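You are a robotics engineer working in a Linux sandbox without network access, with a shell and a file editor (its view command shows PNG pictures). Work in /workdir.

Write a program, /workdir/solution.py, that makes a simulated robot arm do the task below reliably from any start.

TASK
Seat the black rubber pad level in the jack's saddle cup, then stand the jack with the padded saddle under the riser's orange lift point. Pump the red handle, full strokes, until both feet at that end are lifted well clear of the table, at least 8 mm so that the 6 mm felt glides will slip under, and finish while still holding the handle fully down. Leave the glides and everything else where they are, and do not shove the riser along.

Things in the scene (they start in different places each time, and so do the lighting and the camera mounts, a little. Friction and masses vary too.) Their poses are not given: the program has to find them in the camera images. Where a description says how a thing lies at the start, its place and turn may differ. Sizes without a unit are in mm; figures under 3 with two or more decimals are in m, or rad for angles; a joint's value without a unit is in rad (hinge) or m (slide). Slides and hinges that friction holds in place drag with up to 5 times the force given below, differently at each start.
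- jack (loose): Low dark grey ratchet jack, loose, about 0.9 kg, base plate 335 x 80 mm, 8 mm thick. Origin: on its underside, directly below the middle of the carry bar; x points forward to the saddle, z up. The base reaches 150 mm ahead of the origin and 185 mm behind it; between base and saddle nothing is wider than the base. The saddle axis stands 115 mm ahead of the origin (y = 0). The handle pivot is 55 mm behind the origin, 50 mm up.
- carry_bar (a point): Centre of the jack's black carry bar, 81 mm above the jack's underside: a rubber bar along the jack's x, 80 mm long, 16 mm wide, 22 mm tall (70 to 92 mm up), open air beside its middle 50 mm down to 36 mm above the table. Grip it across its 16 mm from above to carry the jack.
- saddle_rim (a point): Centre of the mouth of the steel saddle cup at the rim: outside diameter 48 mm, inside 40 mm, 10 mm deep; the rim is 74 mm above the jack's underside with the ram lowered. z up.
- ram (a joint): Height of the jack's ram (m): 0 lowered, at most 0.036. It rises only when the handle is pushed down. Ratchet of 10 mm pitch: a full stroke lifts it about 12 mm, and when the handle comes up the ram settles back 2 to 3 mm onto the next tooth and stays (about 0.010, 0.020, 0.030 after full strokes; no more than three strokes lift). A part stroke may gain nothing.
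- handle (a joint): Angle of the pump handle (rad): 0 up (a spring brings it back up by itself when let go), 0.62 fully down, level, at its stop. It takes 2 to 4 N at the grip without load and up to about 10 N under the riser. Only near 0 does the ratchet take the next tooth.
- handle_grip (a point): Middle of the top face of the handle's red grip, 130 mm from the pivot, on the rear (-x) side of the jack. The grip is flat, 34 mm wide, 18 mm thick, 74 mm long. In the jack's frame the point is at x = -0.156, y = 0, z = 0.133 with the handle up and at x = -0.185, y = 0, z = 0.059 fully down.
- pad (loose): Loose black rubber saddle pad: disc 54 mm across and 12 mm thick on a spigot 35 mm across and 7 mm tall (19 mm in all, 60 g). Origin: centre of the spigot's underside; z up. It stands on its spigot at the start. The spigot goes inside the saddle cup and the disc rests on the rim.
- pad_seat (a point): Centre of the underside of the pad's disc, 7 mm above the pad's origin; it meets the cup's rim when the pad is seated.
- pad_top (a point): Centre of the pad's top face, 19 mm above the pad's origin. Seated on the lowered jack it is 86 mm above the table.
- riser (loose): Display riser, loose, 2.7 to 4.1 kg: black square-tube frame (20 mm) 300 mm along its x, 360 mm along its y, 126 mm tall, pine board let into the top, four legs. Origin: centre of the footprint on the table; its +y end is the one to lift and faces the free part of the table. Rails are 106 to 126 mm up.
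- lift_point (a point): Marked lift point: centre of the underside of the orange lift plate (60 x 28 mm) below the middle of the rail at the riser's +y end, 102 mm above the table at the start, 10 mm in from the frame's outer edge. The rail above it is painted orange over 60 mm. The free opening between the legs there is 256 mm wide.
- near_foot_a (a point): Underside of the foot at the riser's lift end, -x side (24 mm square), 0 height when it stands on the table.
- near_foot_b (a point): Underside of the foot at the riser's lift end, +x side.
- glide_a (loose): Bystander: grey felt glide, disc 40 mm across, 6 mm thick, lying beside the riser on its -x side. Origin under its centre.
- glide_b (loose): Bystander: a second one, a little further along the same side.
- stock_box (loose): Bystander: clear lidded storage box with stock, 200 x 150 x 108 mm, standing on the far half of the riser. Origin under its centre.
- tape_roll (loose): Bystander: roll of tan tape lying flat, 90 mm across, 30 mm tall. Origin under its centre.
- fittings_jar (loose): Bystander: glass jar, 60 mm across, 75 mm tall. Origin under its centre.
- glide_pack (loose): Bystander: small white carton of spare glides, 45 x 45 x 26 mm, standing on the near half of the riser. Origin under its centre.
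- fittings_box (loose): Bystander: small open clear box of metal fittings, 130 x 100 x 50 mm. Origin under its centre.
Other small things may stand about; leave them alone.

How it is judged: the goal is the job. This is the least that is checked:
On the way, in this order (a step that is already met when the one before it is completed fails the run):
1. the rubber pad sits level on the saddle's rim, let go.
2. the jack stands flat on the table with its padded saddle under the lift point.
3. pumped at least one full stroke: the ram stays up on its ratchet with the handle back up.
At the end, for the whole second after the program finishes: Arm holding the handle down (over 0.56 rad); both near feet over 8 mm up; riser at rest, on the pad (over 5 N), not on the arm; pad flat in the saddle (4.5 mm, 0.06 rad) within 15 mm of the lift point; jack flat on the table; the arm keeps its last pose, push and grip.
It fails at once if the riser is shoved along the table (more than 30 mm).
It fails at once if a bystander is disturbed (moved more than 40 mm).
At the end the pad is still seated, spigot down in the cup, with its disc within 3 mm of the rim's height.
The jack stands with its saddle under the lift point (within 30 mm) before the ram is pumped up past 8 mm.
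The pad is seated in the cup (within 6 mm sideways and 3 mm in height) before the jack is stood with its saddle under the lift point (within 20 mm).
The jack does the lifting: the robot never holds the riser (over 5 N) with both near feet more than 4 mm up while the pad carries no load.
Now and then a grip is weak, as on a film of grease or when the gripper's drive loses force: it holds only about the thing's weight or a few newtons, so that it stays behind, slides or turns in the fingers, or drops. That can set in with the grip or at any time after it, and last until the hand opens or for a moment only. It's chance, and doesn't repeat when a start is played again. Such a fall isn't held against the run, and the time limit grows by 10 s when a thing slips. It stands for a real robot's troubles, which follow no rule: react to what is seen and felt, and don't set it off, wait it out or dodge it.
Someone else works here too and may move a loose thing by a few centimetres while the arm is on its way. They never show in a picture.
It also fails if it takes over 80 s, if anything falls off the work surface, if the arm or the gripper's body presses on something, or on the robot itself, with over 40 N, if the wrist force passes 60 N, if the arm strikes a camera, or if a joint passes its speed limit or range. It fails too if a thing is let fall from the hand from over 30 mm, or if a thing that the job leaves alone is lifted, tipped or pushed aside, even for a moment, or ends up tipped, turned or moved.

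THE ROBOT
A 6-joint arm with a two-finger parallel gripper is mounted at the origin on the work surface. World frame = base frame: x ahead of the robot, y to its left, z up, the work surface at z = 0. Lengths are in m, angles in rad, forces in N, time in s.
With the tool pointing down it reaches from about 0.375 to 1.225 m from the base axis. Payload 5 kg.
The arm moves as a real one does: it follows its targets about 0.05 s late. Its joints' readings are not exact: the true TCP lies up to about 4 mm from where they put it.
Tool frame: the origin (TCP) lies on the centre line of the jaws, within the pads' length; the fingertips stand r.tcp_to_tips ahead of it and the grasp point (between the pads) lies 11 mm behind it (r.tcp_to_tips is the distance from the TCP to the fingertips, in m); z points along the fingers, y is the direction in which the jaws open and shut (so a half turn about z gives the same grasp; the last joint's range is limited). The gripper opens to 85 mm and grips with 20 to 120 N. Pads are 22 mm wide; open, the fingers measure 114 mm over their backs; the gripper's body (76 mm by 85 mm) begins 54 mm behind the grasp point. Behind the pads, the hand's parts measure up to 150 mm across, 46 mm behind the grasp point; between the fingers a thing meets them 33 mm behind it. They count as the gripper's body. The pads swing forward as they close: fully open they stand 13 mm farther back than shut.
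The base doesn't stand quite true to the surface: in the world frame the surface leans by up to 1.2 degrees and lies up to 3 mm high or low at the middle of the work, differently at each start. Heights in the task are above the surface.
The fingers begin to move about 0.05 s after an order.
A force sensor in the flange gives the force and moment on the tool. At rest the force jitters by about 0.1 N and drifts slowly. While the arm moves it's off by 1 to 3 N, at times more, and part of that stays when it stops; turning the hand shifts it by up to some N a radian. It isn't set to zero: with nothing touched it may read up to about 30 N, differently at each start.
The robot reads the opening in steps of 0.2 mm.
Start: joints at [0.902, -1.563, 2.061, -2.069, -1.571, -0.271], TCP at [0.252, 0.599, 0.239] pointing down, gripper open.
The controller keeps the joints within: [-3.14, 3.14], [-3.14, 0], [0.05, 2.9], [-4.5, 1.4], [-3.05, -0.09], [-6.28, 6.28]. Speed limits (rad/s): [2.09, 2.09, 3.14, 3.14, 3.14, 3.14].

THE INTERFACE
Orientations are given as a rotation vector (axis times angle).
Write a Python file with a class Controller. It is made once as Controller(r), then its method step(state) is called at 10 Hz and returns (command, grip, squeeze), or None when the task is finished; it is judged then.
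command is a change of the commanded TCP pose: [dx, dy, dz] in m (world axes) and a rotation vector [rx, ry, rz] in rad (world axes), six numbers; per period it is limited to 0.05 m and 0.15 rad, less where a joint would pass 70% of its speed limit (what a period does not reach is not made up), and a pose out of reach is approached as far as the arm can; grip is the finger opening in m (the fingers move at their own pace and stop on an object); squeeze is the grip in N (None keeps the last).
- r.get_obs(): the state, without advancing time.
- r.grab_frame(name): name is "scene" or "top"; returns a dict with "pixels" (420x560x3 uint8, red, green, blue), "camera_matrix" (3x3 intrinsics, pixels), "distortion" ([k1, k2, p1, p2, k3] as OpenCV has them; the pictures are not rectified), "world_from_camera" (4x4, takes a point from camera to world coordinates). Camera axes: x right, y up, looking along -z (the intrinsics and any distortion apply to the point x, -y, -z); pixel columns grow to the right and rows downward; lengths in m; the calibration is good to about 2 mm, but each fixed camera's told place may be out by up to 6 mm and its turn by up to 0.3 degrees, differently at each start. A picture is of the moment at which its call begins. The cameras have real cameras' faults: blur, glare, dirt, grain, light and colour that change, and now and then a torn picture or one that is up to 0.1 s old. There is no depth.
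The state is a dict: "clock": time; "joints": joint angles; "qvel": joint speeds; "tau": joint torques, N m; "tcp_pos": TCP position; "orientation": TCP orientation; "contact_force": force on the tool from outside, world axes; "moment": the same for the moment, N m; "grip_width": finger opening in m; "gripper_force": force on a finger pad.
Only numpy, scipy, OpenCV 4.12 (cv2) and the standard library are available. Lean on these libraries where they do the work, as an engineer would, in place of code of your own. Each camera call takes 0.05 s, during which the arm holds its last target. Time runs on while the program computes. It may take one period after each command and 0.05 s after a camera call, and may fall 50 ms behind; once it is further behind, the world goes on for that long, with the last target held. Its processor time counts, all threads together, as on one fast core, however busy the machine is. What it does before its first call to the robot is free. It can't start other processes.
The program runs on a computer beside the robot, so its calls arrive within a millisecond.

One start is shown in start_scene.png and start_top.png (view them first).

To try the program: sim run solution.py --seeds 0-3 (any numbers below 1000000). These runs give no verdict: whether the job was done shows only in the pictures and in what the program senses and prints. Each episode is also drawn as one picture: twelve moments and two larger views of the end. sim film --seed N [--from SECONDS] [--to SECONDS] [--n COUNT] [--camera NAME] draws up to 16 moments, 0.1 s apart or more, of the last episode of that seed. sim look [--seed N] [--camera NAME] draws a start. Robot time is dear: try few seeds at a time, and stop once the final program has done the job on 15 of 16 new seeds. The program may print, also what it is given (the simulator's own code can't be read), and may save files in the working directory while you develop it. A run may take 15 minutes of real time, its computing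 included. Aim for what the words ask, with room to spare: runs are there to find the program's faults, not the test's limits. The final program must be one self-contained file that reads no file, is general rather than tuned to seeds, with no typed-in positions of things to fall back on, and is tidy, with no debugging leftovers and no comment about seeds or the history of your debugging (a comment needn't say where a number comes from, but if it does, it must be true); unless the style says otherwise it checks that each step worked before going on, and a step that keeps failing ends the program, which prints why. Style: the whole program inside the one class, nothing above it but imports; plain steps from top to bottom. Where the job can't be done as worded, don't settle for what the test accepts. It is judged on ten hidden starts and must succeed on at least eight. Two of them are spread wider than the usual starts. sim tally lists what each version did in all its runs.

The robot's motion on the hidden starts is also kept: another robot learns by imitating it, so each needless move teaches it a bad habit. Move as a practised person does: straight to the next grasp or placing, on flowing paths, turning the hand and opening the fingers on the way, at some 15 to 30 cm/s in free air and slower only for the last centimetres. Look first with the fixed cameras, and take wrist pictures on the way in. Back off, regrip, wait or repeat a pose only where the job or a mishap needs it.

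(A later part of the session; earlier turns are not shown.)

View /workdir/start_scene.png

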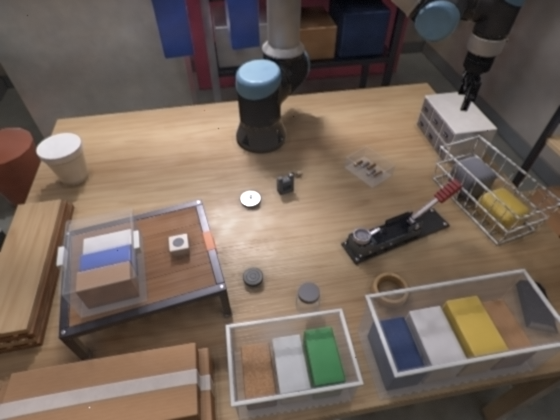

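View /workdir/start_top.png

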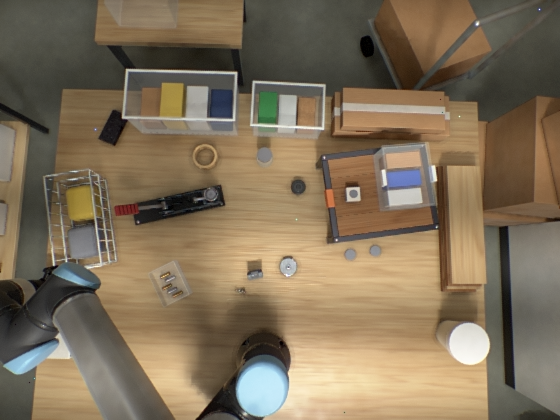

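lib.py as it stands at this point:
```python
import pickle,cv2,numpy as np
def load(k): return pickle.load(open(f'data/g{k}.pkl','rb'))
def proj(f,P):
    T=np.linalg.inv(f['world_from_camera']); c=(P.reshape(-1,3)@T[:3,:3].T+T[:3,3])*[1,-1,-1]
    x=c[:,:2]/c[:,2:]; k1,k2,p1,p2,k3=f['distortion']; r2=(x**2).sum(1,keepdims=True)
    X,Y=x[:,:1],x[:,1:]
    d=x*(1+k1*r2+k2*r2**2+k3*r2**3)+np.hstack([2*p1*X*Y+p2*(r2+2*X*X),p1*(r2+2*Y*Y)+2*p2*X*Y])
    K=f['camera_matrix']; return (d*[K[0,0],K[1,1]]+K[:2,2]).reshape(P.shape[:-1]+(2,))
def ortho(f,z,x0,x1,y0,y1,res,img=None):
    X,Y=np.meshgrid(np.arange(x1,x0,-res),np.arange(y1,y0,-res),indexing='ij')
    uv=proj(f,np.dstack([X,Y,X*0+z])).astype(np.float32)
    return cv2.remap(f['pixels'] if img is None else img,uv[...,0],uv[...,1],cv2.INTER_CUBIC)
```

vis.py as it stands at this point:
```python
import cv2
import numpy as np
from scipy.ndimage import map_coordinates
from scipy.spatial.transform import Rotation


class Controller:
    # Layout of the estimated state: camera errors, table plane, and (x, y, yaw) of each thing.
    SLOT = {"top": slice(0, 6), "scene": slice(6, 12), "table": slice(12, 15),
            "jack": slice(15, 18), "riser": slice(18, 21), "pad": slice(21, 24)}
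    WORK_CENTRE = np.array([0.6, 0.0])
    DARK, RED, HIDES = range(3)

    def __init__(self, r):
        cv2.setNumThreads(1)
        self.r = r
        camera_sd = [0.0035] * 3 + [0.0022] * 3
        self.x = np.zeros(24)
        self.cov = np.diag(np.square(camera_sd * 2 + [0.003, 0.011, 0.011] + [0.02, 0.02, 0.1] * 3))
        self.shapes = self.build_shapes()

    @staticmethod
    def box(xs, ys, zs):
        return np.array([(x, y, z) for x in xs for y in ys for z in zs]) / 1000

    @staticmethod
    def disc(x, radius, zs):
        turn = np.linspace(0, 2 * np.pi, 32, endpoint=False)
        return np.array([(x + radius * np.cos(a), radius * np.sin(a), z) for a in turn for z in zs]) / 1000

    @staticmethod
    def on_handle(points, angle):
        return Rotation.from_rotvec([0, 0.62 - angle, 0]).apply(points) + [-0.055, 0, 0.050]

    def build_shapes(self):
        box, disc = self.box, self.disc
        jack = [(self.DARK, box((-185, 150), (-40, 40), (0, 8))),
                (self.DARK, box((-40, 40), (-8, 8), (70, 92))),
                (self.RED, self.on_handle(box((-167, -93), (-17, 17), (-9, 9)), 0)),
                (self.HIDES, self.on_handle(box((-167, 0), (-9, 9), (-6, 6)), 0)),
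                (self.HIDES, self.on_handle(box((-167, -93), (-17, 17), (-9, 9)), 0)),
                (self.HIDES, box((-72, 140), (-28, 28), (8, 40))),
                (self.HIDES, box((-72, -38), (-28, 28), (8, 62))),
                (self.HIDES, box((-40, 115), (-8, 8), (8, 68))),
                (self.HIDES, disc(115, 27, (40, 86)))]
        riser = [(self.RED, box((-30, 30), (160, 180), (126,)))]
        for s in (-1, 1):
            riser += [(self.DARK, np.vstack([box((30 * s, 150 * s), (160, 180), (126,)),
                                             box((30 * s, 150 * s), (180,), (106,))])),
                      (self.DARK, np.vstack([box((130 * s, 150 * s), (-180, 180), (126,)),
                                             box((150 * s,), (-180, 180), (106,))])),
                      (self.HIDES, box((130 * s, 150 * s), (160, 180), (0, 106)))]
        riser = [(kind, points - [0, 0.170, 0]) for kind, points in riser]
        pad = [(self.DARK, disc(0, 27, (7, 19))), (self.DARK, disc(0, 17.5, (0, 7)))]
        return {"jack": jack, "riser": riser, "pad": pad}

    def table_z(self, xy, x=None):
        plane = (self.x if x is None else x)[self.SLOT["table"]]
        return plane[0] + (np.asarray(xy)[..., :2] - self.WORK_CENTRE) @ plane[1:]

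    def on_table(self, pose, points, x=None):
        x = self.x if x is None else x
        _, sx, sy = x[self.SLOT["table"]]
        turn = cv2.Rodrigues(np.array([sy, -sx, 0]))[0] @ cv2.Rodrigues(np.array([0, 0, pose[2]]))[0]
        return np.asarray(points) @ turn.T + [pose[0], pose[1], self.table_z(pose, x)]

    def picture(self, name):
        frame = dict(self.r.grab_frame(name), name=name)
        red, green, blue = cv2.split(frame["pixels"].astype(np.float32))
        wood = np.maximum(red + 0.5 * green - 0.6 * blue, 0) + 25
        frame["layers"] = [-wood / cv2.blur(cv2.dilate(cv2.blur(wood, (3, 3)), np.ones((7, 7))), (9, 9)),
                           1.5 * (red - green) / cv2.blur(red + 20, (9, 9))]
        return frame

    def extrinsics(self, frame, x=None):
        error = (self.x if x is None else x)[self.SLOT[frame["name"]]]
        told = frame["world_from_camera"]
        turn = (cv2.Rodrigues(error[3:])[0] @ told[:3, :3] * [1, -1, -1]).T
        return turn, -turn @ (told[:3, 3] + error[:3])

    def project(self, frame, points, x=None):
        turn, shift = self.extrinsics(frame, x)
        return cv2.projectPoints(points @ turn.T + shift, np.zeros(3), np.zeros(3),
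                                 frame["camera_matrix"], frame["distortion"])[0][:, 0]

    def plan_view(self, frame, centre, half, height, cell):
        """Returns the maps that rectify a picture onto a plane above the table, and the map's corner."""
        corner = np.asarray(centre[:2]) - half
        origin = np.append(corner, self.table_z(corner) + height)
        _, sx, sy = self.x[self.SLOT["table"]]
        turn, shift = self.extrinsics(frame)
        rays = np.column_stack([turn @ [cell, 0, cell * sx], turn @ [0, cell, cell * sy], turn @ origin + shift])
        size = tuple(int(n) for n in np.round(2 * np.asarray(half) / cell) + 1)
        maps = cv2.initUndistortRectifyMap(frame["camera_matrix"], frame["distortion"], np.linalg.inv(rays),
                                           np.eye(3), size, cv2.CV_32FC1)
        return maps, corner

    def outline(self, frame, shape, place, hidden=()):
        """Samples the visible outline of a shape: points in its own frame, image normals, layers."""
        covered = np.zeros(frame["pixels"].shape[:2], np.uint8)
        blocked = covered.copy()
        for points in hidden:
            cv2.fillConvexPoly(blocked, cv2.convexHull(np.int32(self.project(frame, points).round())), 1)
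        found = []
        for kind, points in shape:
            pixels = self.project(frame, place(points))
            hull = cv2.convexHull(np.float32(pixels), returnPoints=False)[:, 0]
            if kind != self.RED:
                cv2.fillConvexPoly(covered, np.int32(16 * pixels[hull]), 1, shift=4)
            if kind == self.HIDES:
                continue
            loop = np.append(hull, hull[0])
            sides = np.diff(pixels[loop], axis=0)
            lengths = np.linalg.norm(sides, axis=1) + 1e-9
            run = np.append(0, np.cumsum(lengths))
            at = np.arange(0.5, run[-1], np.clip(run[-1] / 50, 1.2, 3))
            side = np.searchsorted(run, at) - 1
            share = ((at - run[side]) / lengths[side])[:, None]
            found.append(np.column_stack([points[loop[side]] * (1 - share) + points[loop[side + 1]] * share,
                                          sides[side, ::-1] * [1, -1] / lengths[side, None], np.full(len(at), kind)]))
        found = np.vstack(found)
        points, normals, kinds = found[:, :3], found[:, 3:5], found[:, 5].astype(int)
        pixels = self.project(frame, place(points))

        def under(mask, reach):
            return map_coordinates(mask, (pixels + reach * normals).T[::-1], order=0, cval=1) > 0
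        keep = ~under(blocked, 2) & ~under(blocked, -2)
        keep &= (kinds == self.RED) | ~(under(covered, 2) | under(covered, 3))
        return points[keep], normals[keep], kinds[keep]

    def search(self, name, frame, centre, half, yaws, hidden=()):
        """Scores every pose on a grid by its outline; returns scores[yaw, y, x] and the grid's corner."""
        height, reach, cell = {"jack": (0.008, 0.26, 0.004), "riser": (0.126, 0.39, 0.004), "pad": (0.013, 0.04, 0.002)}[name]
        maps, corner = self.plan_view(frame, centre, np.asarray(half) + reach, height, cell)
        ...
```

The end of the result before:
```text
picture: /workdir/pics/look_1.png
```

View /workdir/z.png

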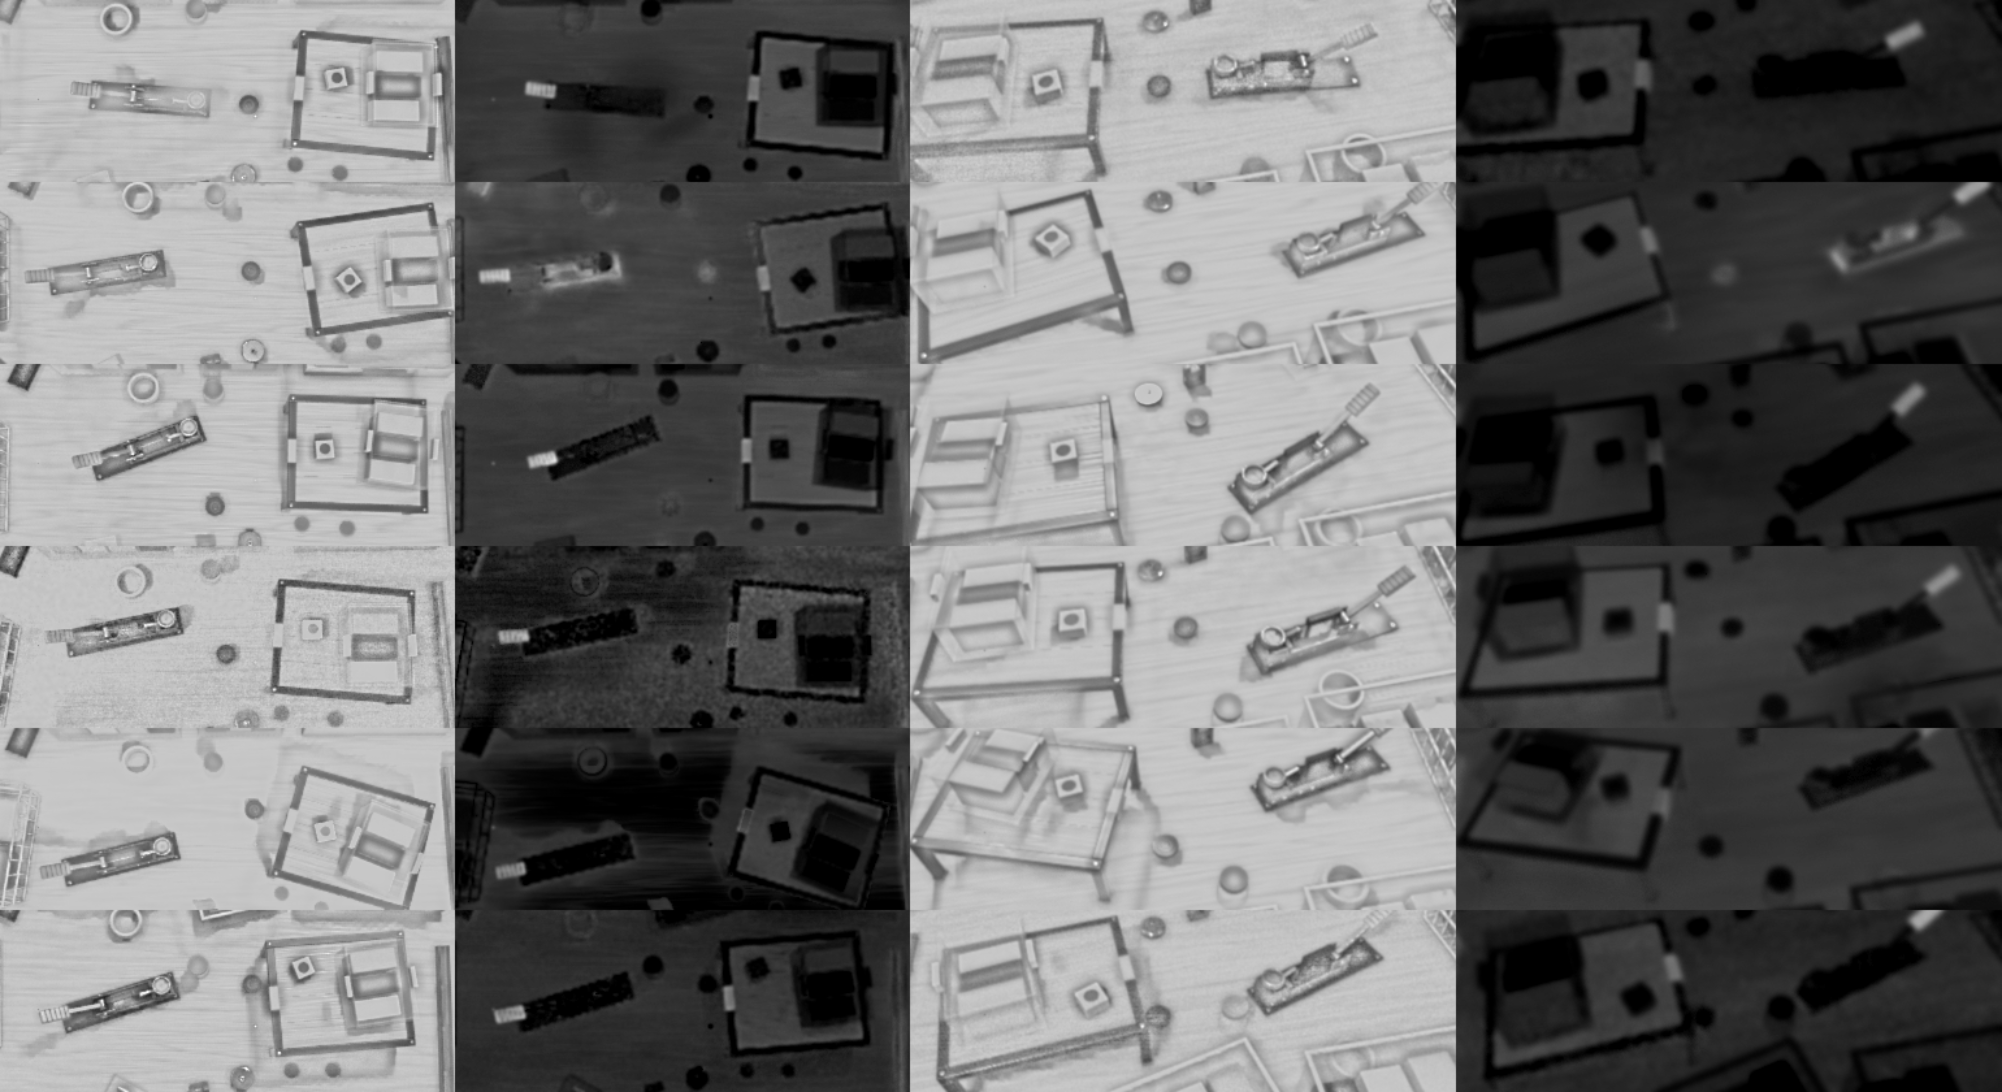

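```bash
cd /workdir; python3 - <<'E'
s=open('vis.py').read()
a=s.index('    def picture'); b=s.index('    def extrinsics')
s=s[:a]+'''    def picture(self, name):
        """Takes a picture and adds two contrast layers: dark against wood, and redness."""
        frame = dict(self.r.grab_frame(name), name=name)
        red, green, blue = cv2.split(frame["pixels"].astype(np.float32))
        level = cv2.blur(red, (61, 61)) + 10
        layers = [-(red + 0.4 * green - 0.5 * blue) / level, 1.5 * (red - green) / level]
        frame["layers"] = np.array([cv2.GaussianBlur(layer, (0, 0), 0.7) for layer in layers])
        slopes = np.array([[cv2.Sobel(layer, -1, 1 - axis, axis, scale=-1 / 8) for layer in frame["layers"]]
                           for axis in (0, 1)])
        frame["slopes"] = slopes / (np.sqrt(slopes[0] ** 2 + slopes[1] ** 2) + 0.1)
        return frame

'''+s[b:]
a=s.index('    def plan_view'); b=s.index('    def outline')
s=s[:a]+'''    def back_project(self, frame, pixels, height):
        """Returns the points, at a height above the table, that the pixels show."""
        turn, shift = self.extrinsics(frame)
        flat = cv2.undistortPoints(np.float64(pixels).reshape(-1, 1, 2), frame["camera_matrix"], frame["distortion"])
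        rays, eye = cv2.convertPointsToHomogeneous(flat)[:, 0] @ turn, -turn.T @ shift
        climb = rays[:, 2] - rays[:, :2] @ self.x[self.SLOT["table"]][1:]
        return eye + rays * ((self.table_z(eye) + height - eye[2]) / climb)[:, None]

'''+s[b:]
a=s.index('    def outline')
s=s[:a]+'''    def outline(self, frame, shape, place, hidden=()):
        """Samples a shape's visible outline: points and tangents in its own frame, and their layers."""
        covered = np.zeros(frame["pixels"].shape[:2], np.uint8)
        blocked = covered.copy()
        for points in hidden:
            cv2.fillConvexPoly(blocked, cv2.convexHull(np.int32(self.project(frame, points).round())), 1)
        found = []
        for kind, points in shape:
            pixels = self.project(frame, place(points))
            hull = cv2.convexHull(np.float32(pixels), returnPoints=False)[:, 0]
            if kind != self.RED:
                cv2.fillConvexPoly(covered, np.int32(16 * pixels[hull]), 1, shift=4)
            if kind == self.HIDES:
                continue
            loop = np.append(hull, hull[0])
            run = np.append(0, np.cumsum(np.linalg.norm(np.diff(pixels[loop], axis=0), axis=1) + 1e-9))
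            at = np.arange(0.5, run[-1], np.clip(run[-1] / 50, 1.2, 3))
            side = np.searchsorted(run, at) - 1
            tangents = np.diff(points[loop], axis=0)[side]
            share = (at - run[side]) / np.diff(run)[side]
            found.append((points[loop[side]] + share[:, None] * tangents, tangents, np.full(len(at), kind)))
        points, tangents, kinds = (np.concatenate(column) for column in zip(*found))
        pixels, normals = self.edge_pixels(frame, points, tangents, place)

        def under(mask, reach):
            return map_coordinates(mask, (pixels + reach * normals).T[::-1], order=0, cval=1) > 0
        keep = ~under(blocked, 2) & ~under(blocked, -2)
        keep &= (kinds == self.RED) | ~(under(covered, 2) | under(covered, 3))
        return points[keep], tangents[keep], kinds[keep]

    def edge_pixels(self, frame, points, tangents, place):
        """Returns where outline samples fall in a picture, and their outward normals there."""
        pixels, ahead = np.split(self.project(frame, place(np.vstack([points, points + 0.01 * tangents]))), 2)
        normals = (ahead - pixels)[:, ::-1] * [1, -1]
        return pixels, normals / np.linalg.norm(normals, axis=1, keepdims=True)

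    def search(self, name, frame, guesses, radius, hidden=()):
        """Slides a thing's outline about each guessed pose; returns the best edge score and its pose."""
        points, tangents, kinds = self.outline(frame, self.shapes[name], lambda p: self.on_table(guesses[0], p), hidden)
        if len(points) < 12:
            return 0.0, guesses[0]
        windows = sliding_window_view(frame["slopes"], (2 * radius + 1,) * 2, axis=(2, 3))
        middle = points.mean(axis=0, keepdims=True)
        results = []
        for pose in guesses:
            pixels, normals = self.edge_pixels(frame, points, tangents, lambda p: self.on_table(pose, p))
            u, v = np.int32(pixels.round()).T - radius
            inside = (u >= 0) & (v >= 0) & (u < windows.shape[3]) & (v < windows.shape[2])
            scores = np.einsum("na,anvu->vu", np.float32(normals[inside]), windows[:, kinds[inside], v[inside], u[inside]])
            _, score, _, best = cv2.minMaxLoc(scores)
            results.append((score / len(points), np.subtract(best, radius), pose))
        score, shift, pose = max(results, key=lambda result: result[0])
        pixel = self.project(frame, self.on_table(pose, middle))[0]
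        before, after = self.back_project(frame, [pixel, pixel + shift], middle[0, 2])
        return score, pose + np.append((after - before)[:2], 0)

    def fit(self, frame, shape, place, hidden=(), start=None):
        """Refines the state from a shape's edges in a picture (iterated Kalman update); place is place(points, x)."""
        x = self.x.copy() if start is None else start
        points, tangents, kinds = self.outline(frame, shape, lambda p: place(p, x), hidden)
        if len(points) < 8:
            return False
        pixels, normals = self.edge_pixels(frame, points, tangents, lambda p: place(p, x))
        jacobian = np.column_stack([np.sum((self.project(frame, place(points, x + d), x + d) - pixels) * normals, 1)
                                    for d in 1e-5 * np.eye(len(x))]) / 1e-5
        # Errors shared by all samples: a shift of the whole outline, and a swelling of it in each layer.
        shared = np.column_stack([0.15 * normals, 0.4 * (kinds == self.DARK), 0.8 * (kinds == self.RED)])
        for reach in (3.0, 2.0, 1.5):
            pixels = self.project(frame, place(points, x), x)
            steps = np.arange(-reach - 0.5, reach + 0.6, 0.25)
            u, v = np.moveaxis(pixels[:, None] + steps[:, None] * normals[:, None], 2, 0)
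            profile = map_coordinates(frame["layers"], [kinds[:, None] + 0 * u, v, u], order=1, mode="nearest")
            drop = profile[:, :-4] - profile[:, 4:]
            peak = drop.max(axis=1)
            crest = np.maximum(drop - 0.7 * peak[:, None], 0) + 1e-9
            offset = crest @ steps[2:-2] / crest.sum(axis=1)
            clear = (peak > 0.04) & (np.abs(steps[2:-2][drop.argmax(axis=1)]) < reach)
            noise = np.where(kinds == self.RED, 0.8, 0.4) * np.maximum(1, 0.15 / np.maximum(peak, 0.01))
            noise = np.where(clear, noise * np.hypot(1, offset / (0.4 * reach)), 1e3)
            spread = jacobian @ self.cov @ jacobian.T + shared @ shared.T + np.diag(noise ** 2)
            gain = np.linalg.solve(spread, jacobian @ self.cov).T
            x = self.x + gain @ (offset + jacobian @ (x - self.x))
        self.dbg = (pixels, normals, offset, clear)
        if clear.mean() < 0.5:
            return False
        self.x, self.cov = x, self.cov - gain @ jacobian @ self.cov
        return True

    def forget(self, name, pose):
        """Starts a thing's estimate afresh at a rough pose."""
        slot = self.SLOT[name]
        self.x[slot] = pose
        self.cov[slot, :] = self.cov[:, slot] = 0
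        self.cov[slot, slot] = np.diag(np.square([0.02, 0.02, 0.1]))

    def refine(self, name, frame, pose, hidden=()):
        slot = self.SLOT[name]
        start = self.x.copy()
        start[slot] = pose
        return self.fit(frame, self.shapes[name], lambda p, x: self.on_table(x[slot], p, x), hidden, start)

    def blobs(self, frame, layer, height, count):
        """Returns the strongest spots of a layer within the arm's reach, as points at a height."""
        image = frame["layers"][layer]
        spots = cv2.GaussianBlur(image, (0, 0), 3) - cv2.GaussianBlur(image, (0, 0), 7)
        v, u = np.nonzero((spots == cv2.dilate(spots, np.ones((11, 11)))) & (spots > 0.02))
        order = np.argsort(-spots[v, u])
        points = self.back_project(frame, np.column_stack([u, v])[order], height)
        distance = np.hypot(points[:, 0], points[:, 1])
        return points[(distance > 0.3) & (distance < 1.0)][:count]

    def find(self, name, frames):
        """Finds a thing anywhere within reach, from a top and a scene picture."""
        top, scene = frames
        if name == "pad":
            spots = self.blobs(top, self.DARK, 0.019, 60)
            rough = [self.search(name, top, [np.append(spot[:2], 0)], 4) for spot in spots]
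        else:
            mark = next(points for kind, points in self.shapes[name] if kind == self.RED).mean(axis=0)
            yaws = np.linspace(-np.pi, np.pi, 72, endpoint=False)
            offsets = Rotation.from_euler("z", yaws).apply(mark)[:, :2]
            rough = [self.search(name, top, np.column_stack([spot[:2] - offsets, yaws]), 3)
                     for spot in self.blobs(top, self.RED, mark[2], 8)]
        turns = np.outer([0] if name == "pad" else [0, -0.02, 0.02, -0.04, 0.04], [0, 0, 1])
        order=np.argsort([-r[0] for r in rough])[:5]
        pairs = [[self.search(name, frame, rough[i][1] + turns, 5) for frame in frames] for i in order]
        self.dbg2=[(int(i),round(p[0][0],2),round(p[1][0],2)) for i,p in zip(order,pairs)]
        best = max(pairs, key=lambda pair: pair[0][0] + pair[1][0])
        self.forget(name, best[0][1])
        self.dd=[]
        for frame, (_, pose) in zip(frames, best):
            ok=self.refine(name, frame, pose); self.dd.append((frame['name'],ok,self.dbg))
'''
s=s.replace("from scipy.nd","from numpy.lib.stride_tricks import sliding_window_view\nfrom scipy.nd")
open('vis.py','w').write(s)
E
cat > t1.py <<'E'
from lib import *
import time,sys
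from vis import Controller
np.set_printoptions(precision=1,suppress=True,linewidth=200)
class R:
    def __init__(s,k): s.fr=load(k)[0]
    def grab_frame(s,n): return s.fr[n][0]
rows=[]
for k in range(16):
    c=Controller(R(k)); t=time.process_time()
    fr=[c.picture(n) for n in('top','scene')]; ts=[time.process_time()-t]
    S=4
    im={f['name']:cv2.resize(f['pixels'][:,:,::-1],None,fx=S,fy=S,interpolation=cv2.INTER_CUBIC) for f in fr}
    for n in('jack','riser','pad'):
        t=time.process_time(); c.find(n,fr); ts.append(time.process_time()-t)
        print(k,n,c.dbg2[:3],[(ok,round(d[3].mean(),2),round(np.median(d[2]),2),round(d[2][d[3]].std(),2)) for _,ok,d in c.dd].__repr__().replace('np.float64',''))
        for cam,ok,(p,nn,off,cl) in c.dd:
            for q,g in zip(p,cl): cv2.circle(im[cam],tuple(np.int32((q+.5)*S)),1,(0,255,0) if g else (0,0,255),-1)
    print('   ',c.x[:15]*1000,np.array(ts)*1000)
    rows.append(np.hstack([im['top'][130*S:270*S,110*S:370*S],im['scene'][170*S:310*S,170*S:480*S]]))
for i in range(4): cv2.imwrite(f'z{i}.png',np.vstack(rows[4*i:4*i+4]))
E
OMP_NUM_THREADS=1 python3 t1.py
```

View /workdir/z0.png

```text
0 jack [(2, 0.52, 0.48), (0, 0.53, 0.46), (6, 0.25, 0.07)] [(True, (0.98), (-0.0), (0.39)), (True, (0.8), (-0.49), (0.36))]
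0 riser [(1, 0.54, 0.47), (6, 0.11, 0.11), (3, 0.1, 0.05)] [(True, (0.87), (0.08), (0.27)), (True, (0.86), (-0.21), (0.35))]
0 pad [(0, 0.6, 0.55), (48, 0.4, 0.23), (16, 0.39, 0.05)] [(True, (1.0), (0.03), (0.15)), (True, (1.0), (-0.23), (0.41))]
    [-2.7 -0.8  0.6  0.2  1.7 -0.3  3.   0.9 -3.  -0.9 -2.1 -0.   1.8  0.8 12.5] [ 14.4 128.9 178.7  57. ]
1 jack [(0, 0.62, 0.44), (1, 0.63, 0.42), (6, 0.16, 0.1)] [(True, (1.0), (-0.04), (0.25)), (True, (0.76), (-0.55), (0.27))]
1 riser [(2, 0.58, 0.38), (6, 0.14, 0.05), (3, 0.11, 0.07)] [(True, (0.94), (0.02), (0.25)), (True, (0.81), (-0.12), (0.35))]
1 pad [(0, 0.64, 0.52), (48, 0.5, 0.09), (20, 0.41, 0.05)] [(True, (1.0), (0.01), (0.12)), (True, (0.98), (0.03), (0.33))]
    [  0.2  -3.    2.3  -1.6  -1.5  -2.   -0.2   3.2   3.4   1.1   1.5   1.2  -4.2 -12.4   7.3] [ 12.6 127.6 170.1  52. ]
2 jack [(2, 0.56, 0.52), (0, 0.55, 0.52), (3, 0.21, 0.03)] [(True, (0.98), (-0.1), (0.33)), (True, (0.86), (-0.62), (0.16))]
2 riser [(1, 0.6, 0.45), (4, 0.2, 0.09), (6, 0.12, 0.16)] [(True, (0.94), (-0.03), (0.24)), (True, (0.82), (-0.27), (0.33))]
2 pad [(5, 0.57, 0.55), (0, 0.44, 0.26), (1, 0.42, 0.22)] [(True, (1.0), (0.0), (0.1)), (True, (0.95), (-0.09), (0.35))]
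    [-2.4  1.  -0.3  0.9 -0.6  0.2  2.4 -1.2  2.6 -0.9  2.3 -0.  -1.7 20.6  5.6] [ 10.2 117.3 169.6  53.3]
3 jack [(0, 0.61, 0.49), (1, 0.24, 0.09), (2, 0.23, 0.06)] [(True, (0.93), (-0.17), (0.48)), (True, (0.8), (-0.53), (0.34))]
3 riser [(1, 0.58, 0.3), (5, 0.11, 0.07), (3, 0.17, 0.19)] [(True, (0.97), (-0.02), (0.35)), (True, (0.66), (0.4), (0.56))]
3 pad [(3, 0.6, 0.43), (20, 0.44, 0.43), (6, 0.42, 0.25)] [(True, (0.92), (0.22), (0.18)), (True, (0.84), (0.34), (0.33))]
    [  0.2  -1.1   2.6   1.3   0.4   0.5  -0.3   1.1  -2.   -1.7  -1.5  -0.8  -0.4 -13.6   3.6] [  5.7 122.9 176.   53.6]
4 jack [(3, 0.57, 0.53), (5, 0.57, 0.53), (7, 0.19, 0.08)] [(True, (0.99), (-0.03), (0.36)), (True, (0.84), (-0.77), (0.22))]
4 riser [(1, 0.64, 0.43), (0, 0.16, 0.06), (2, 0.26, 0.08)] [(True, (0.94), (-0.13), (0.25)), (True, (0.89), (-0.37), (0.38))]
4 pad [(0, 0.64, 0.58), (5, 0.43, 0.28), (4, 0.41, 0.12)] [(True, (0.97), (-0.14), (0.19)), (True, (0.93), (-0.09), (0.36))]
    [-4.5  0.7 -1.7  0.7  0.9 -0.7  4.8 -0.9  3.2 -1.3  0.8  0.7 -1.1  7.3 17.6] [  5.4 114.9 172.3  54.3]
5 jack [(1, 0.61, 0.52), (2, 0.61, 0.52), (0, 0.21, 0.12)] [(True, (0.96), (0.02), (0.31)), (True, (0.8), (-0.57), (0.3))]
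5 riser [(0, 0.57, 0.47), (4, 0.12, 0.08), (2, 0.14, 0.13)] [(True, (0.86), (-0.01), (0.26)), (True, (0.85), (-0.28), (0.36))]
5 pad [(0, 0.65, 0.55), (57, 0.42, 0.07), (3, 0.4, 0.28)] [(True, (1.0), (-0.1), (0.17)), (True, (0.79), (0.06), (0.31))]
    [-0.8 -0.3  4.1 -0.5 -0.2  2.9  0.9  0.1  0.2 -0.1  0.1 -3.  -3.2  0.9 14.3] [  6.1 117.9 166.9  52.5]
6 jack [(0, 0.64, 0.44), (1, 0.63, 0.44), (3, 0.23, 0.13)] [(True, (1.0), (-0.15), (0.31)), (True, (0.76), (-0.7), (0.3))]
6 riser [(2, 0.57, 0.41), (4, 0.18, 0.03), (0, 0.14, 0.13)] [(True, (0.85), (-0.0), (0.27)), (True, (0.88), (0.01), (0.42))]
6 pad [(0, 0.65, 0.46), (45, 0.5, 0.19), (9, 0.45, 0.42)] [(True, (1.0), (-0.03), (0.14)), (True, (0.94), (0.24), (0.17))]
    [ 1.  -0.3 -0.3  1.4 -0.3 -0.8 -1.1  0.4  0.9 -1.5  0.1  0.8 -0.5 -8.4  3.8] [  5.9 120.3 173.   54.9]
7 jack [(0, 0.62, 0.5), (1, 0.62, 0.51), (4, 0.28, 0.04)] [(True, (0.97), (-0.13), (0.43)), (True, (0.94), (-0.28), (0.29))]
7 riser [(2, 0.54, 0.48), (4, 0.17, 0.03), (0, 0.15, 0.11)] [(True, (0.89), (0.01), (0.32)), (True, (0.85), (-0.41), (0.36))]
7 pad [(1, 0.61, 0.59), (51, 0.44, 0.34), (19, 0.41, 0.05)] [(True, (0.98), (0.03), (0.12)), (True, (0.96), (-0.09), (0.29))]
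    [-1.8  0.6  1.5  0.9  0.5 -2.5  1.9 -0.6 -0.8 -1.4 -0.4  2.6 -0.5  4.6 14.2] [  5.6 125.  170.2  54.1]
8 jack [(0, 0.64, 0.51), (5, 0.19, 0.15), (3, 0.26, 0.14)] [(True, (1.0), (-0.08), (0.34)), (True, (0.85), (-0.67), (0.31))]
8 riser [(1, 0.56, 0.26), (2, 0.19, 0.03), (0, 0.19, 0.09)] [(True, (0.91), (-0.11), (0.32)), (True, (0.51), (0.2), (0.49))]
8 pad [(2, 0.6, 0.54), (12, 0.43, 0.47), (0, 0.48, 0.13)] [(True, (0.92), (0.16), (0.29)), (True, (0.98), (-0.23), (0.42))]
    [ 0.4 -0.3 -1.4  1.2  0.3  0.2 -0.2  0.1  6.2 -0.9  0.9 -0.3 -3.6 -6.1 -1.9] [ 25.5 121.9 163.7  57.1]
9 jack [(0, 0.62, 0.41), (1, 0.62, 0.41), (2, 0.26, 0.13)] [(True, (0.98), (-0.24), (0.29)), (True, (0.66), (-0.38), (0.29))]
9 riser [(0, 0.17, 0.09), (1, 0.15, 0.08), (6, 0.1, 0.1)] [(False, (0.32), (-0.03), (0.47)), (False, (0.12), (0.0), (0.57))]
9 pad [(1, 0.6, 0.52), (0, 0.47, 0.26), (12, 0.38, 0.47)] [(True, (1.0), (0.06), (0.2)), (True, (1.0), (-0.16), (0.34))]
    [ -1.6  -0.    0.3   0.3   0.7  -0.9   1.7   0.   -1.8  -0.   -1.5   0.7   1.1 -14.9  -7.5] [  5.6 116.5 169.2  55.9]
10 jack [(0, 0.57, 0.46), (2, 0.21, 0.03), (4, 0.05, 0.03)] [(True, (0.99), (-0.05), (0.36)), (True, (0.7), (-0.73), (0.3))]
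10 riser [(0, 0.14, 0.09), (1, 0.1, 0.13), (5, 0.1, 0.12)] [(False, (0.27), (0.0), (0.64)), (False, (0.19), (0.0), (0.54))]
10 pad [(2, 0.57, 0.44), (41, 0.41, 0.17), (1, 0.39, 0.26)] [(True, (1.0), (0.14), (0.32)), (True, (0.81), (0.13), (0.28))]
    [ 1.4 -1.5  1.  -0.4  0.3 -1.2 -1.5  1.4  0.9  0.6 -0.1  0.9 -1.4  7.  -9.1] [  5.6 117.3 153.1  47.9]
11 jack [(0, 0.64, 0.47), (1, 0.64, 0.45), (2, 0.21, 0.11)] [(True, (0.99), (-0.21), (0.3)), (True, (0.83), (-0.5), (0.34))]
11 riser [(2, 0.59, 0.45), (3, 0.15, 0.05), (7, 0.11, 0.11)] [(True, (0.95), (-0.04), (0.29)), (True, (0.8), (-0.13), (0.36))]
11 pad [(0, 0.64, 0.5), (50, 0.47, 0.19), (9, 0.45, 0.44)] [(True, (1.0), (0.02), (0.15)), (True, (0.89), (0.15), (0.25))]
    [-0.1  2.5  3.  -0.3 -0.3 -0.2  0.  -2.6  0.7  0.2 -0.1  1.  -2.7 -8.3 12.4] [  6.3 106.1 147.3  50. ]
12 jack [(3, 0.6, 0.5), (2, 0.6, 0.44), (0, 0.22, 0.1)] [(True, (1.0), (0.06), (0.31)), (True, (0.85), (-0.58), (0.2))]
12 riser [(0, 0.54, 0.41), (1, 0.11, 0.06), (7, 0.15, 0.04)] [(True, (0.95), (0.22), (0.32)), (True, (0.78), (-0.17), (0.34))]
12 pad [(2, 0.58, 0.53), (6, 0.4, 0.04), (0, 0.41, 0.21)] [(True, (0.85), (0.1), (0.2)), (True, (0.94), (0.05), (0.32))]
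    [-1.5  0.2  0.8 -1.5 -1.   0.2  1.5 -0.1  2.2  2.   2.3 -0.2 -2.2 16.5 -9.1] [  6.6 108.6 155.3  48.9]
13 jack [(0, 0.56, 0.5), (2, 0.57, 0.5), (6, 0.16, 0.11)] [(True, (1.0), (-0.12), (0.43)), (True, (0.82), (-0.58), (0.23))]
13 riser [(1, 0.57, 0.45), (0, 0.18, 0.08), (5, 0.13, 0.16)] [(True, (0.92), (0.01), (0.27)), (True, (0.88), (-0.24), (0.29))]
13 pad [(0, 0.65, 0.58), (56, 0.46, 0.1), (6, 0.44, 0.28)] [(True, (1.0), (-0.0), (0.23)), (True, (0.87), (0.0), (0.29))]
    [-2.8 -1.2 -0.8 -0.2  1.  -2.3  3.   1.2  2.5 -0.1 -0.2  1.9 -1.3 -5.6  6.2] [ 12.1 111.  166.2  51.7]
14 jack [(0, 0.62, 0.56), (1, 0.21, 0.1), (4, 0.13, 0.01)] [(True, (0.97), (-0.1), (0.37)), (True, (0.85), (-0.58), (0.22))]
14 riser [(1, 0.51, 0.46), (3, 0.1, 0.06), (7, 0.16, 0.11)] [(True, (0.96), (0.19), (0.3)), (True, (0.9), (-0.18), (0.36))]
14 pad [(13, 0.48, 0.46), (7, 0.42, 0.24), (0, 0.42, 0.19)] [(True, (0.95), (0.3), (0.29)), (True, (0.94), (-0.17), (0.38))]
    [-0.2 -2.4 -1.3  1.6  0.4 -1.4 -0.   2.3  1.8 -1.9  0.5  0.7 -0.4  7.9 -1.7] [  5.5 112.9 158.3  52.5]
15 jack [(0, 0.64, 0.57), (2, 0.64, 0.58), (1, 0.25, 0.17)] [(True, (0.99), (0.0), (0.28)), (True, (0.88), (-0.68), (0.25))]
15 riser [(1, 0.24, 0.45), (6, 0.18, 0.12), (3, 0.19, 0.07)] [(True, (0.68), (0.66), (0.36)), (True, (0.78), (-0.27), (0.41))]
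15 pad [(2, 0.59, 0.58), (0, 0.45, 0.25), (9, 0.45, 0.04)] [(True, (0.92), (0.33), (0.23)), (True, (0.9), (-0.0), (0.21))]
    [-2.  -1.4  1.  -0.4 -1.1 -2.7  1.9  1.4  2.5 -0.5  2.   2.3 -2.6  2.4 22. ] [ 20.  113.2 165.7  53.3]
```

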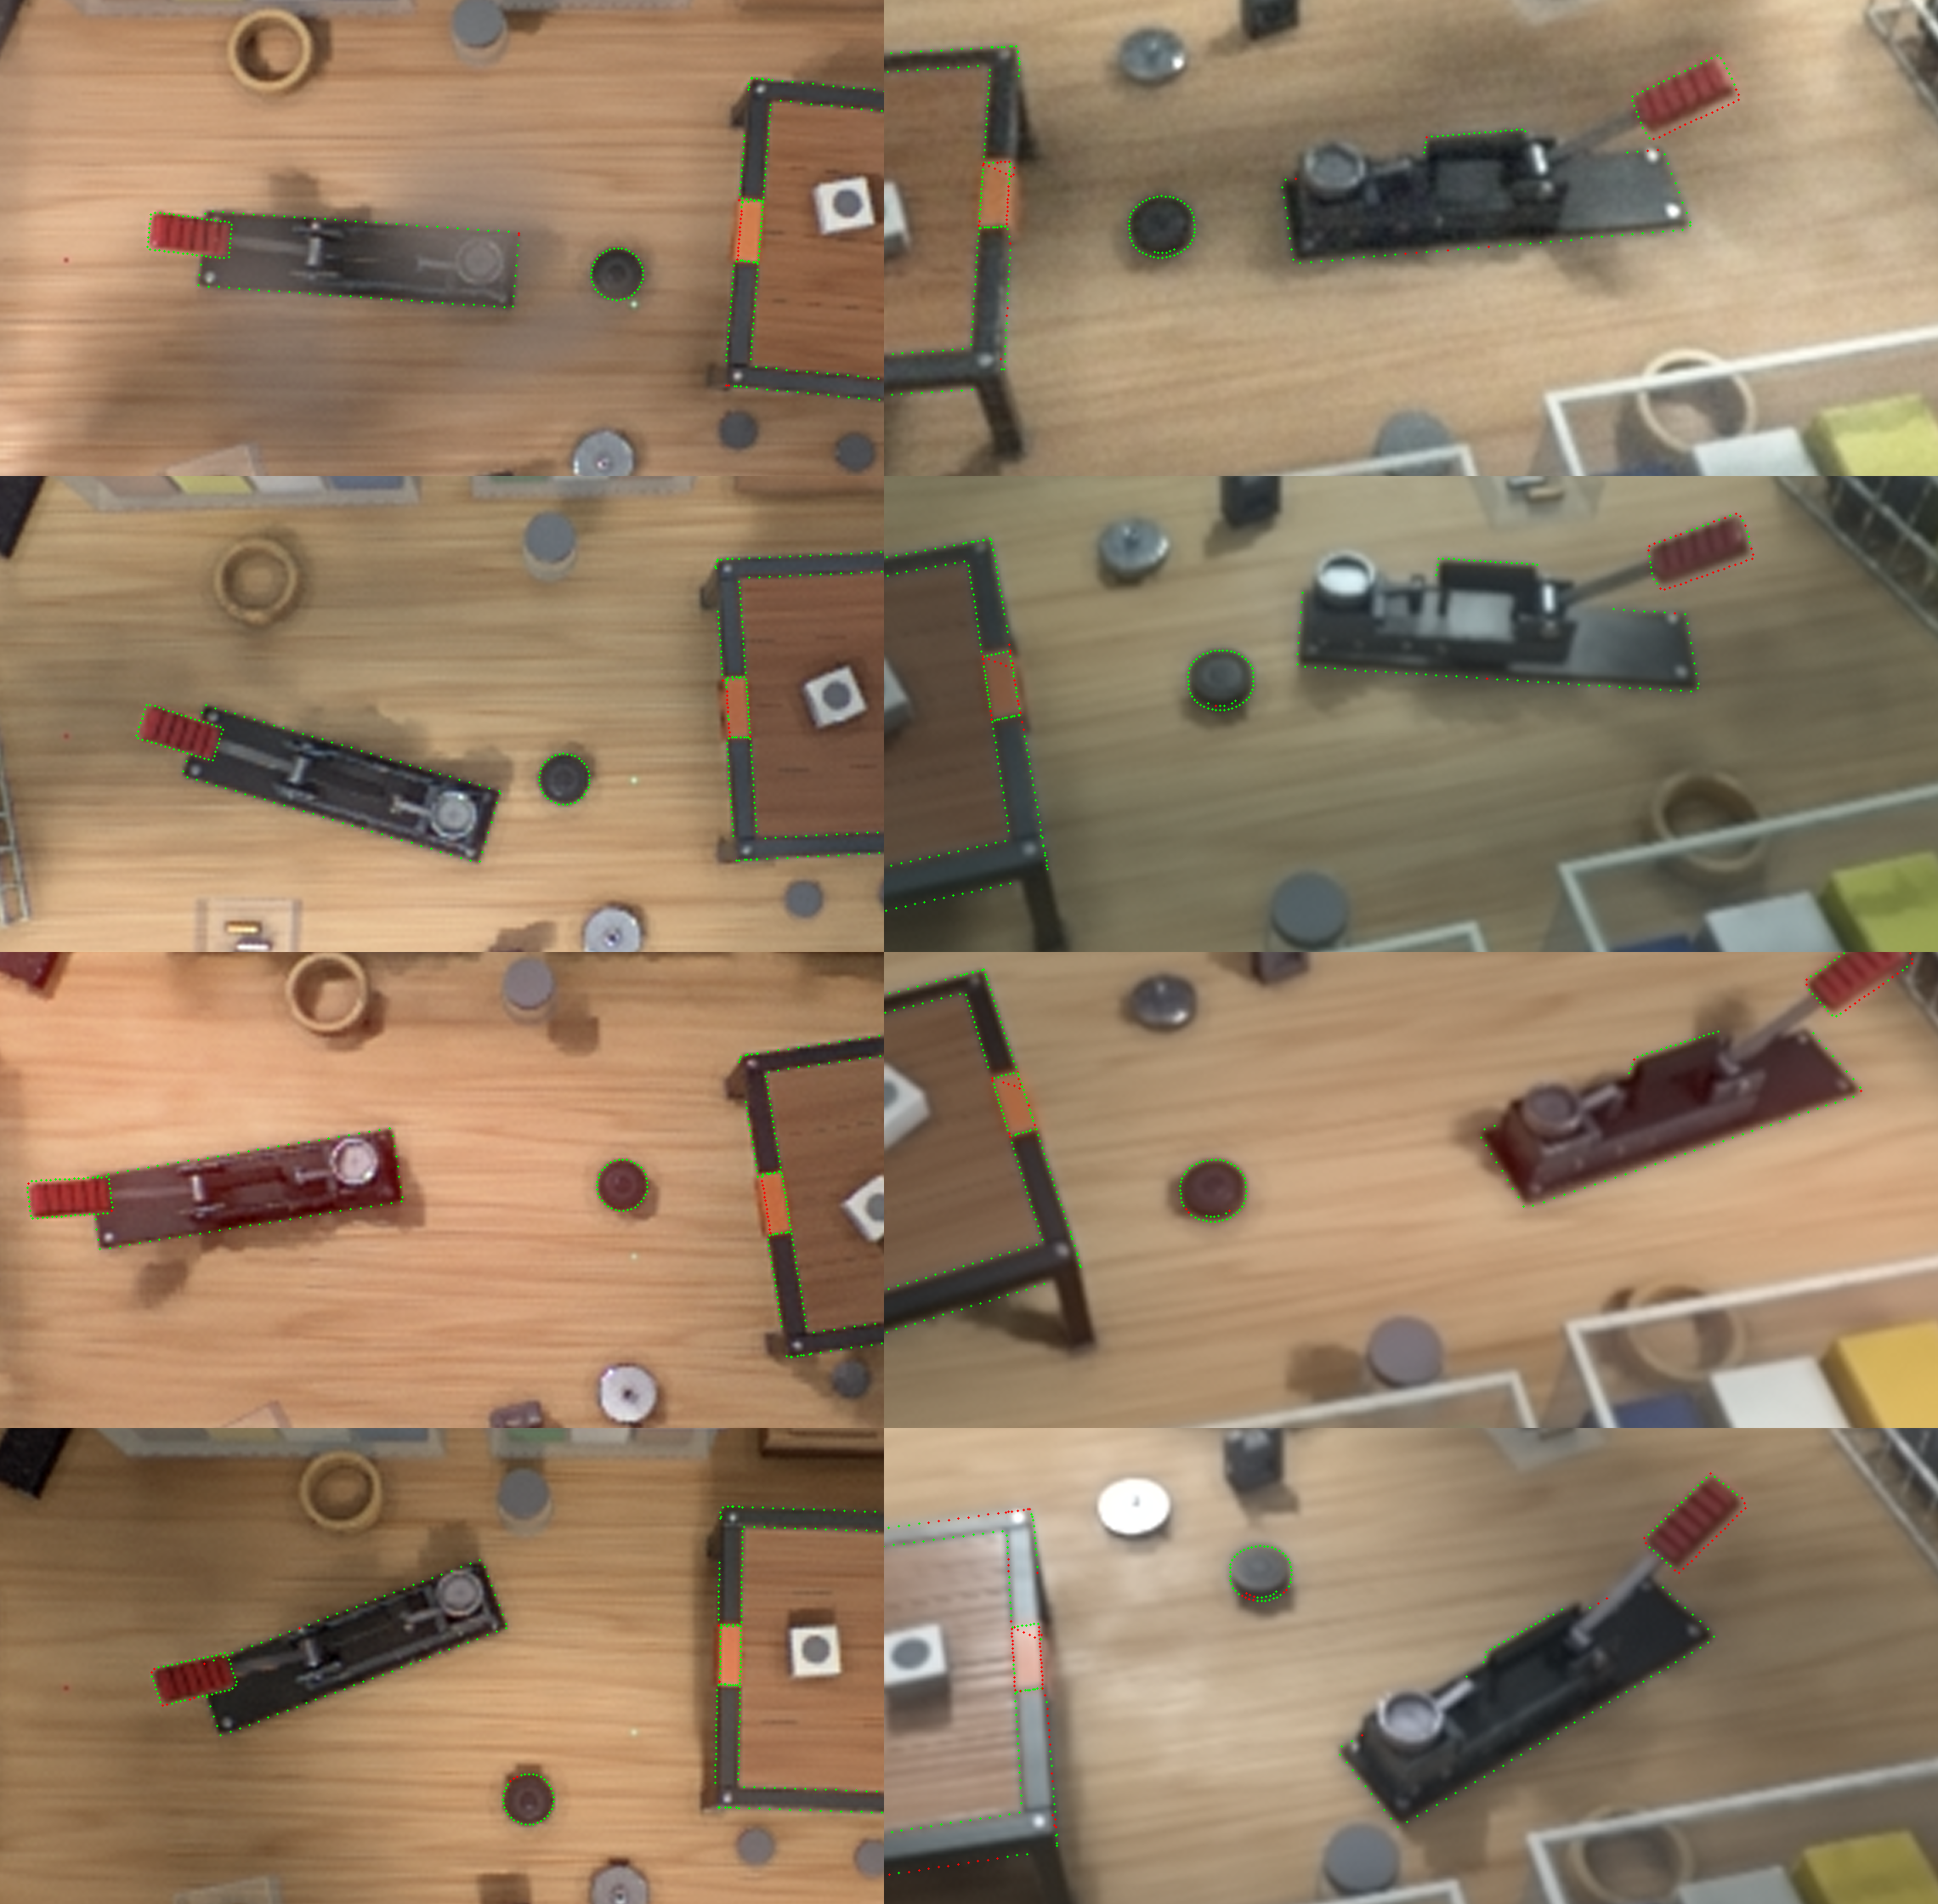

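```bash
cd /workdir; cat > t2.py <<'E'
from lib import *
np.set_printoptions(precision=2,suppress=True,linewidth=200)
for k in (1,2,5,7,11,15):
  for cam,rs in (('top',[(150,120),(150,230),(150,340)]),('scene',[(200,80),(200,230),(170,350)])):
    im=np.mean([f['pixels'] for f in load(k)[0][cam]],0).astype(np.float32); out=[]
    for v,u in rs:
        ch=[cv2.GaussianBlur(im[v:v+100,u:u+100,c].copy(),(0,0),.7) for c in range(3)]
        ch=[cv2.magnitude(cv2.Sobel(c,-1,1,0),cv2.Sobel(c,-1,0,1)) for c in ch]
        out.append(np.concatenate([cv2.findTransformECC(ch[1],ch[c],np.eye(2,3,dtype=np.float32),cv2.MOTION_TRANSLATION,(3,50,1e-5),None,1)[1][:,2] for c in(0,2)]))
    fr=load(k)[0][cam]; g=[f['pixels'][:,:,1].astype(np.float32) for f in fr]
    print(k,cam,*out,'jitter',np.array([cv2.phaseCorrelate(g[0],x)[0] for x in g[1:]]).ravel())
E
python3 t2.py
cat > exp1.py <<'E'
import pickle,os
exec(open('/workdir/vis.py').read().replace('class Controller','class V'))
class Controller(V):
    def __init__(s,r):
        V.__init__(s,r); s.log=[]; s.pics=[]; s.job=s.run(); s.grip=0.085; s.sq=40
    def step(s,st):
        s.st=st; s.log.append(dict(st,cmd=getattr(s,'p',None),tag=getattr(s,'tag','')))
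        o=next(s.job,None)
        if o is None: pickle.dump((s.log,s.pics,s.x,s.cov),open('data/e%d.pkl'%len([f for f in os.listdir('data') if f[0]=='e']),'wb'))
        return o
    def snap(s):
        s.pics.append((s.r.get_obs(),s.r.grab_frame('scene'),s.r.grab_frame('top')))
    def to(s,p,yaw,T):
        n=int(T*10); p0=s.p.copy(); R0=s.R
        d=(Rotation.from_euler('xz',[np.pi,yaw])*R0.inv()).as_rotvec(); a0=0
        for i in range(1,n+1):
            a=.5-.5*np.cos(np.pi*i/n); q=p0+(p-p0)*a; c=np.r_[q-s.p,d*(a-a0)]; s.p=q; a0=a
            yield c,s.grip,s.sq
        s.R=Rotation.from_rotvec(d)*R0
    def wait(s,n):
        for i in range(n): yield np.zeros(6),s.grip,s.sq
    def down(s,v,lim,dist):
        f0=s.st['contact_force'][2]
        for i in range(int(dist/v)):
            s.p=s.p-[0,0,v]; yield np.array([0,0,-v,0,0,0]),s.grip,s.sq
            if s.st['contact_force'][2]-f0>lim: break
    def run(s):
        s.p=s.st['tcp_pos'].copy(); s.R=Rotation.from_rotvec(s.st['orientation'])
        fr=[s.picture(n) for n in('top','scene')]
        for n in('jack','riser','pad'): s.find(n,fr)
        P=lambda n,p: s.on_table(s.x[s.SLOT[n]],p)
        yaw=s.x[17]+np.pi
        yield from s.to(P('pad',[0,0,.2]),yaw,3); s.snap()
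        yield from s.to(P('pad',[0,0,.07]),yaw,1); yield from s.wait(2); s.snap()
        yield from s.to(P('pad',[0,0,.012]),yaw,1); yield from s.wait(2); s.snap()
        s.tag='table'
        yield from s.down(.001,4,.03); yield from s.wait(3); s.snap(); z0=s.p[2]
        yield from s.to(s.p+[0,0,.0125],yaw,.4); s.grip=0.04; s.tag='close'; yield from s.wait(10); s.snap()
        s.tag='lift'
        yield from s.to(s.p+[0,0,.04],yaw,.6); yield from s.wait(2); s.snap()
        yield from s.to(s.p+[0,0,.06],yaw,.6); yield from s.wait(2); s.snap()
        yield from s.to(P('jack',[.115,0,.105]),yaw,1.2); yield from s.wait(2); s.snap()
        for off in ([.007,0],[0,.007],[-.007,0],[0,-.007],[0,0]):
            s.tag='free'
            yield from s.to(P('jack',[.115+off[0],off[1],.092]),yaw,.5); yield from s.wait(2); s.tag='probe%s'%off
            yield from s.down(.001,4,.03); yield from s.wait(3)
            s.tag='free'
            if off!=[0,0]: yield from s.to(s.p+[0,0,.012],yaw,.4)
        s.snap(); s.grip=.07; yield from s.wait(6)
        yield from s.to(s.p+[0,0,.05],yaw,.6); s.grip=.045
        yield from s.to(P('jack',[0,0,.13]),yaw,1); yield from s.wait(2);s.snap()
        yield from s.to(P('jack',[0,0,.072]),yaw,1); s.grip=0; s.sq=100;s.tag='bar'; yield from s.wait(8); s.snap()
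        yield from s.to(s.p+[0,0,.02],yaw,.6); yield from s.wait(5); s.snap(); s.tag='set'
        yield from s.down(.001,10,.03); yield from s.wait(3); s.grip=.04; yield from s.wait(5)
E
sim run exp1.py --seeds 1
```

```text
1 top [ 0.08  0.06  0.12 -0.  ] [ 0.01  0.    0.06 -0.06] [ 0.07 -0.05 -0.17  0.03] jitter [-0.01  0.01 -0.   -0.   -0.    0.01]
1 scene [-0.    0.03  0.03 -0.03] [ 0.02 -0.02 -0.    0.02] [-0.02 -0.   -0.02  0.  ] jitter [-0.01  0.   -0.   -0.    0.    0.01]
2 top [-0.04 -0.01  0.09  0.06] [-0.03 -0.02  0.03  0.  ] [ 0.1  -0.02 -0.16  0.04] jitter [-0.01 -0.   -0.01 -0.   -0.01 -0.01]
2 scene [ 0.01 -0.01  0.03 -0.01] [ 0.    0.01 -0.05 -0.01] [-0.02  0.01 -0.    0.  ] jitter [-0.   -0.   -0.    0.   -0.01 -0.  ]
5 top [ 0.06  0.03  0.1  -0.02] [-0.01  0.05  0.01 -0.06] [ 0.08 -0.03 -0.15  0.05] jitter [-0. -0.  0.  0.  0. -0.]
5 scene [-0.03  0.02  0.04  0.  ] [-0.   -0.01  0.01  0.01] [-0.    0.01 -0.01  0.05] jitter [-0.01 -0.    0.    0.    0.    0.  ]
7 top [0.02 0.02 0.13 0.02] [ 0.03 -0.01 -0.01  0.02] [ 0.03 -0.03 -0.14  0.07] jitter [-0.   -0.    0.    0.    0.01 -0.01]
7 scene [ 0.02  0.01  0.01 -0.  ] [-0.01 -0.   -0.02 -0.03] [-0.02  0.02 -0.01 -0.03] jitter [-0.   -0.    0.   -0.    0.   -0.01]
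11 top [ 0.02  0.03  0.1  -0.02] [ 0.01 -0.02  0.04  0.06] [ 0.08 -0.01 -0.2   0.04] jitter [ 0.   -0.    0.01  0.   -0.    0.01]
11 scene [0.05 0.03 0.03 0.02] [ 0.06  0.02 -0.06 -0.06] [-0.03  0.03  0.02 -0.03] jitter [ 0.    0.   -0.   -0.   -0.01  0.01]
15 top [ 0.    0.04  0.14 -0.01] [-0.04  0.01  0.02  0.02] [ 0.08  0.01 -0.18  0.06] jitter [-0.  0. -0. -0. -0.  0.]
15 scene [-0.    0.02  0.02  0.  ] [ 0.02  0.01 -0.01  0.  ] [ 0.03 -0.02 -0.04  0.02] jitter [ 0.    0.01 -0.01  0.01 -0.    0.01]
seed 1: stopped at 7.47 s: the force at the wrist passed 60 N (7.47 s, 0.33 s of it while the program computed)
  peaks (forces smoothed over 0.04 s; joint_speed as a share of its limit): {'wrist_N': 62.49, 'joint_speed': 0.39}
seed 1 drawn, picture: /workdir/pics/film_17_1.png
1 run
```

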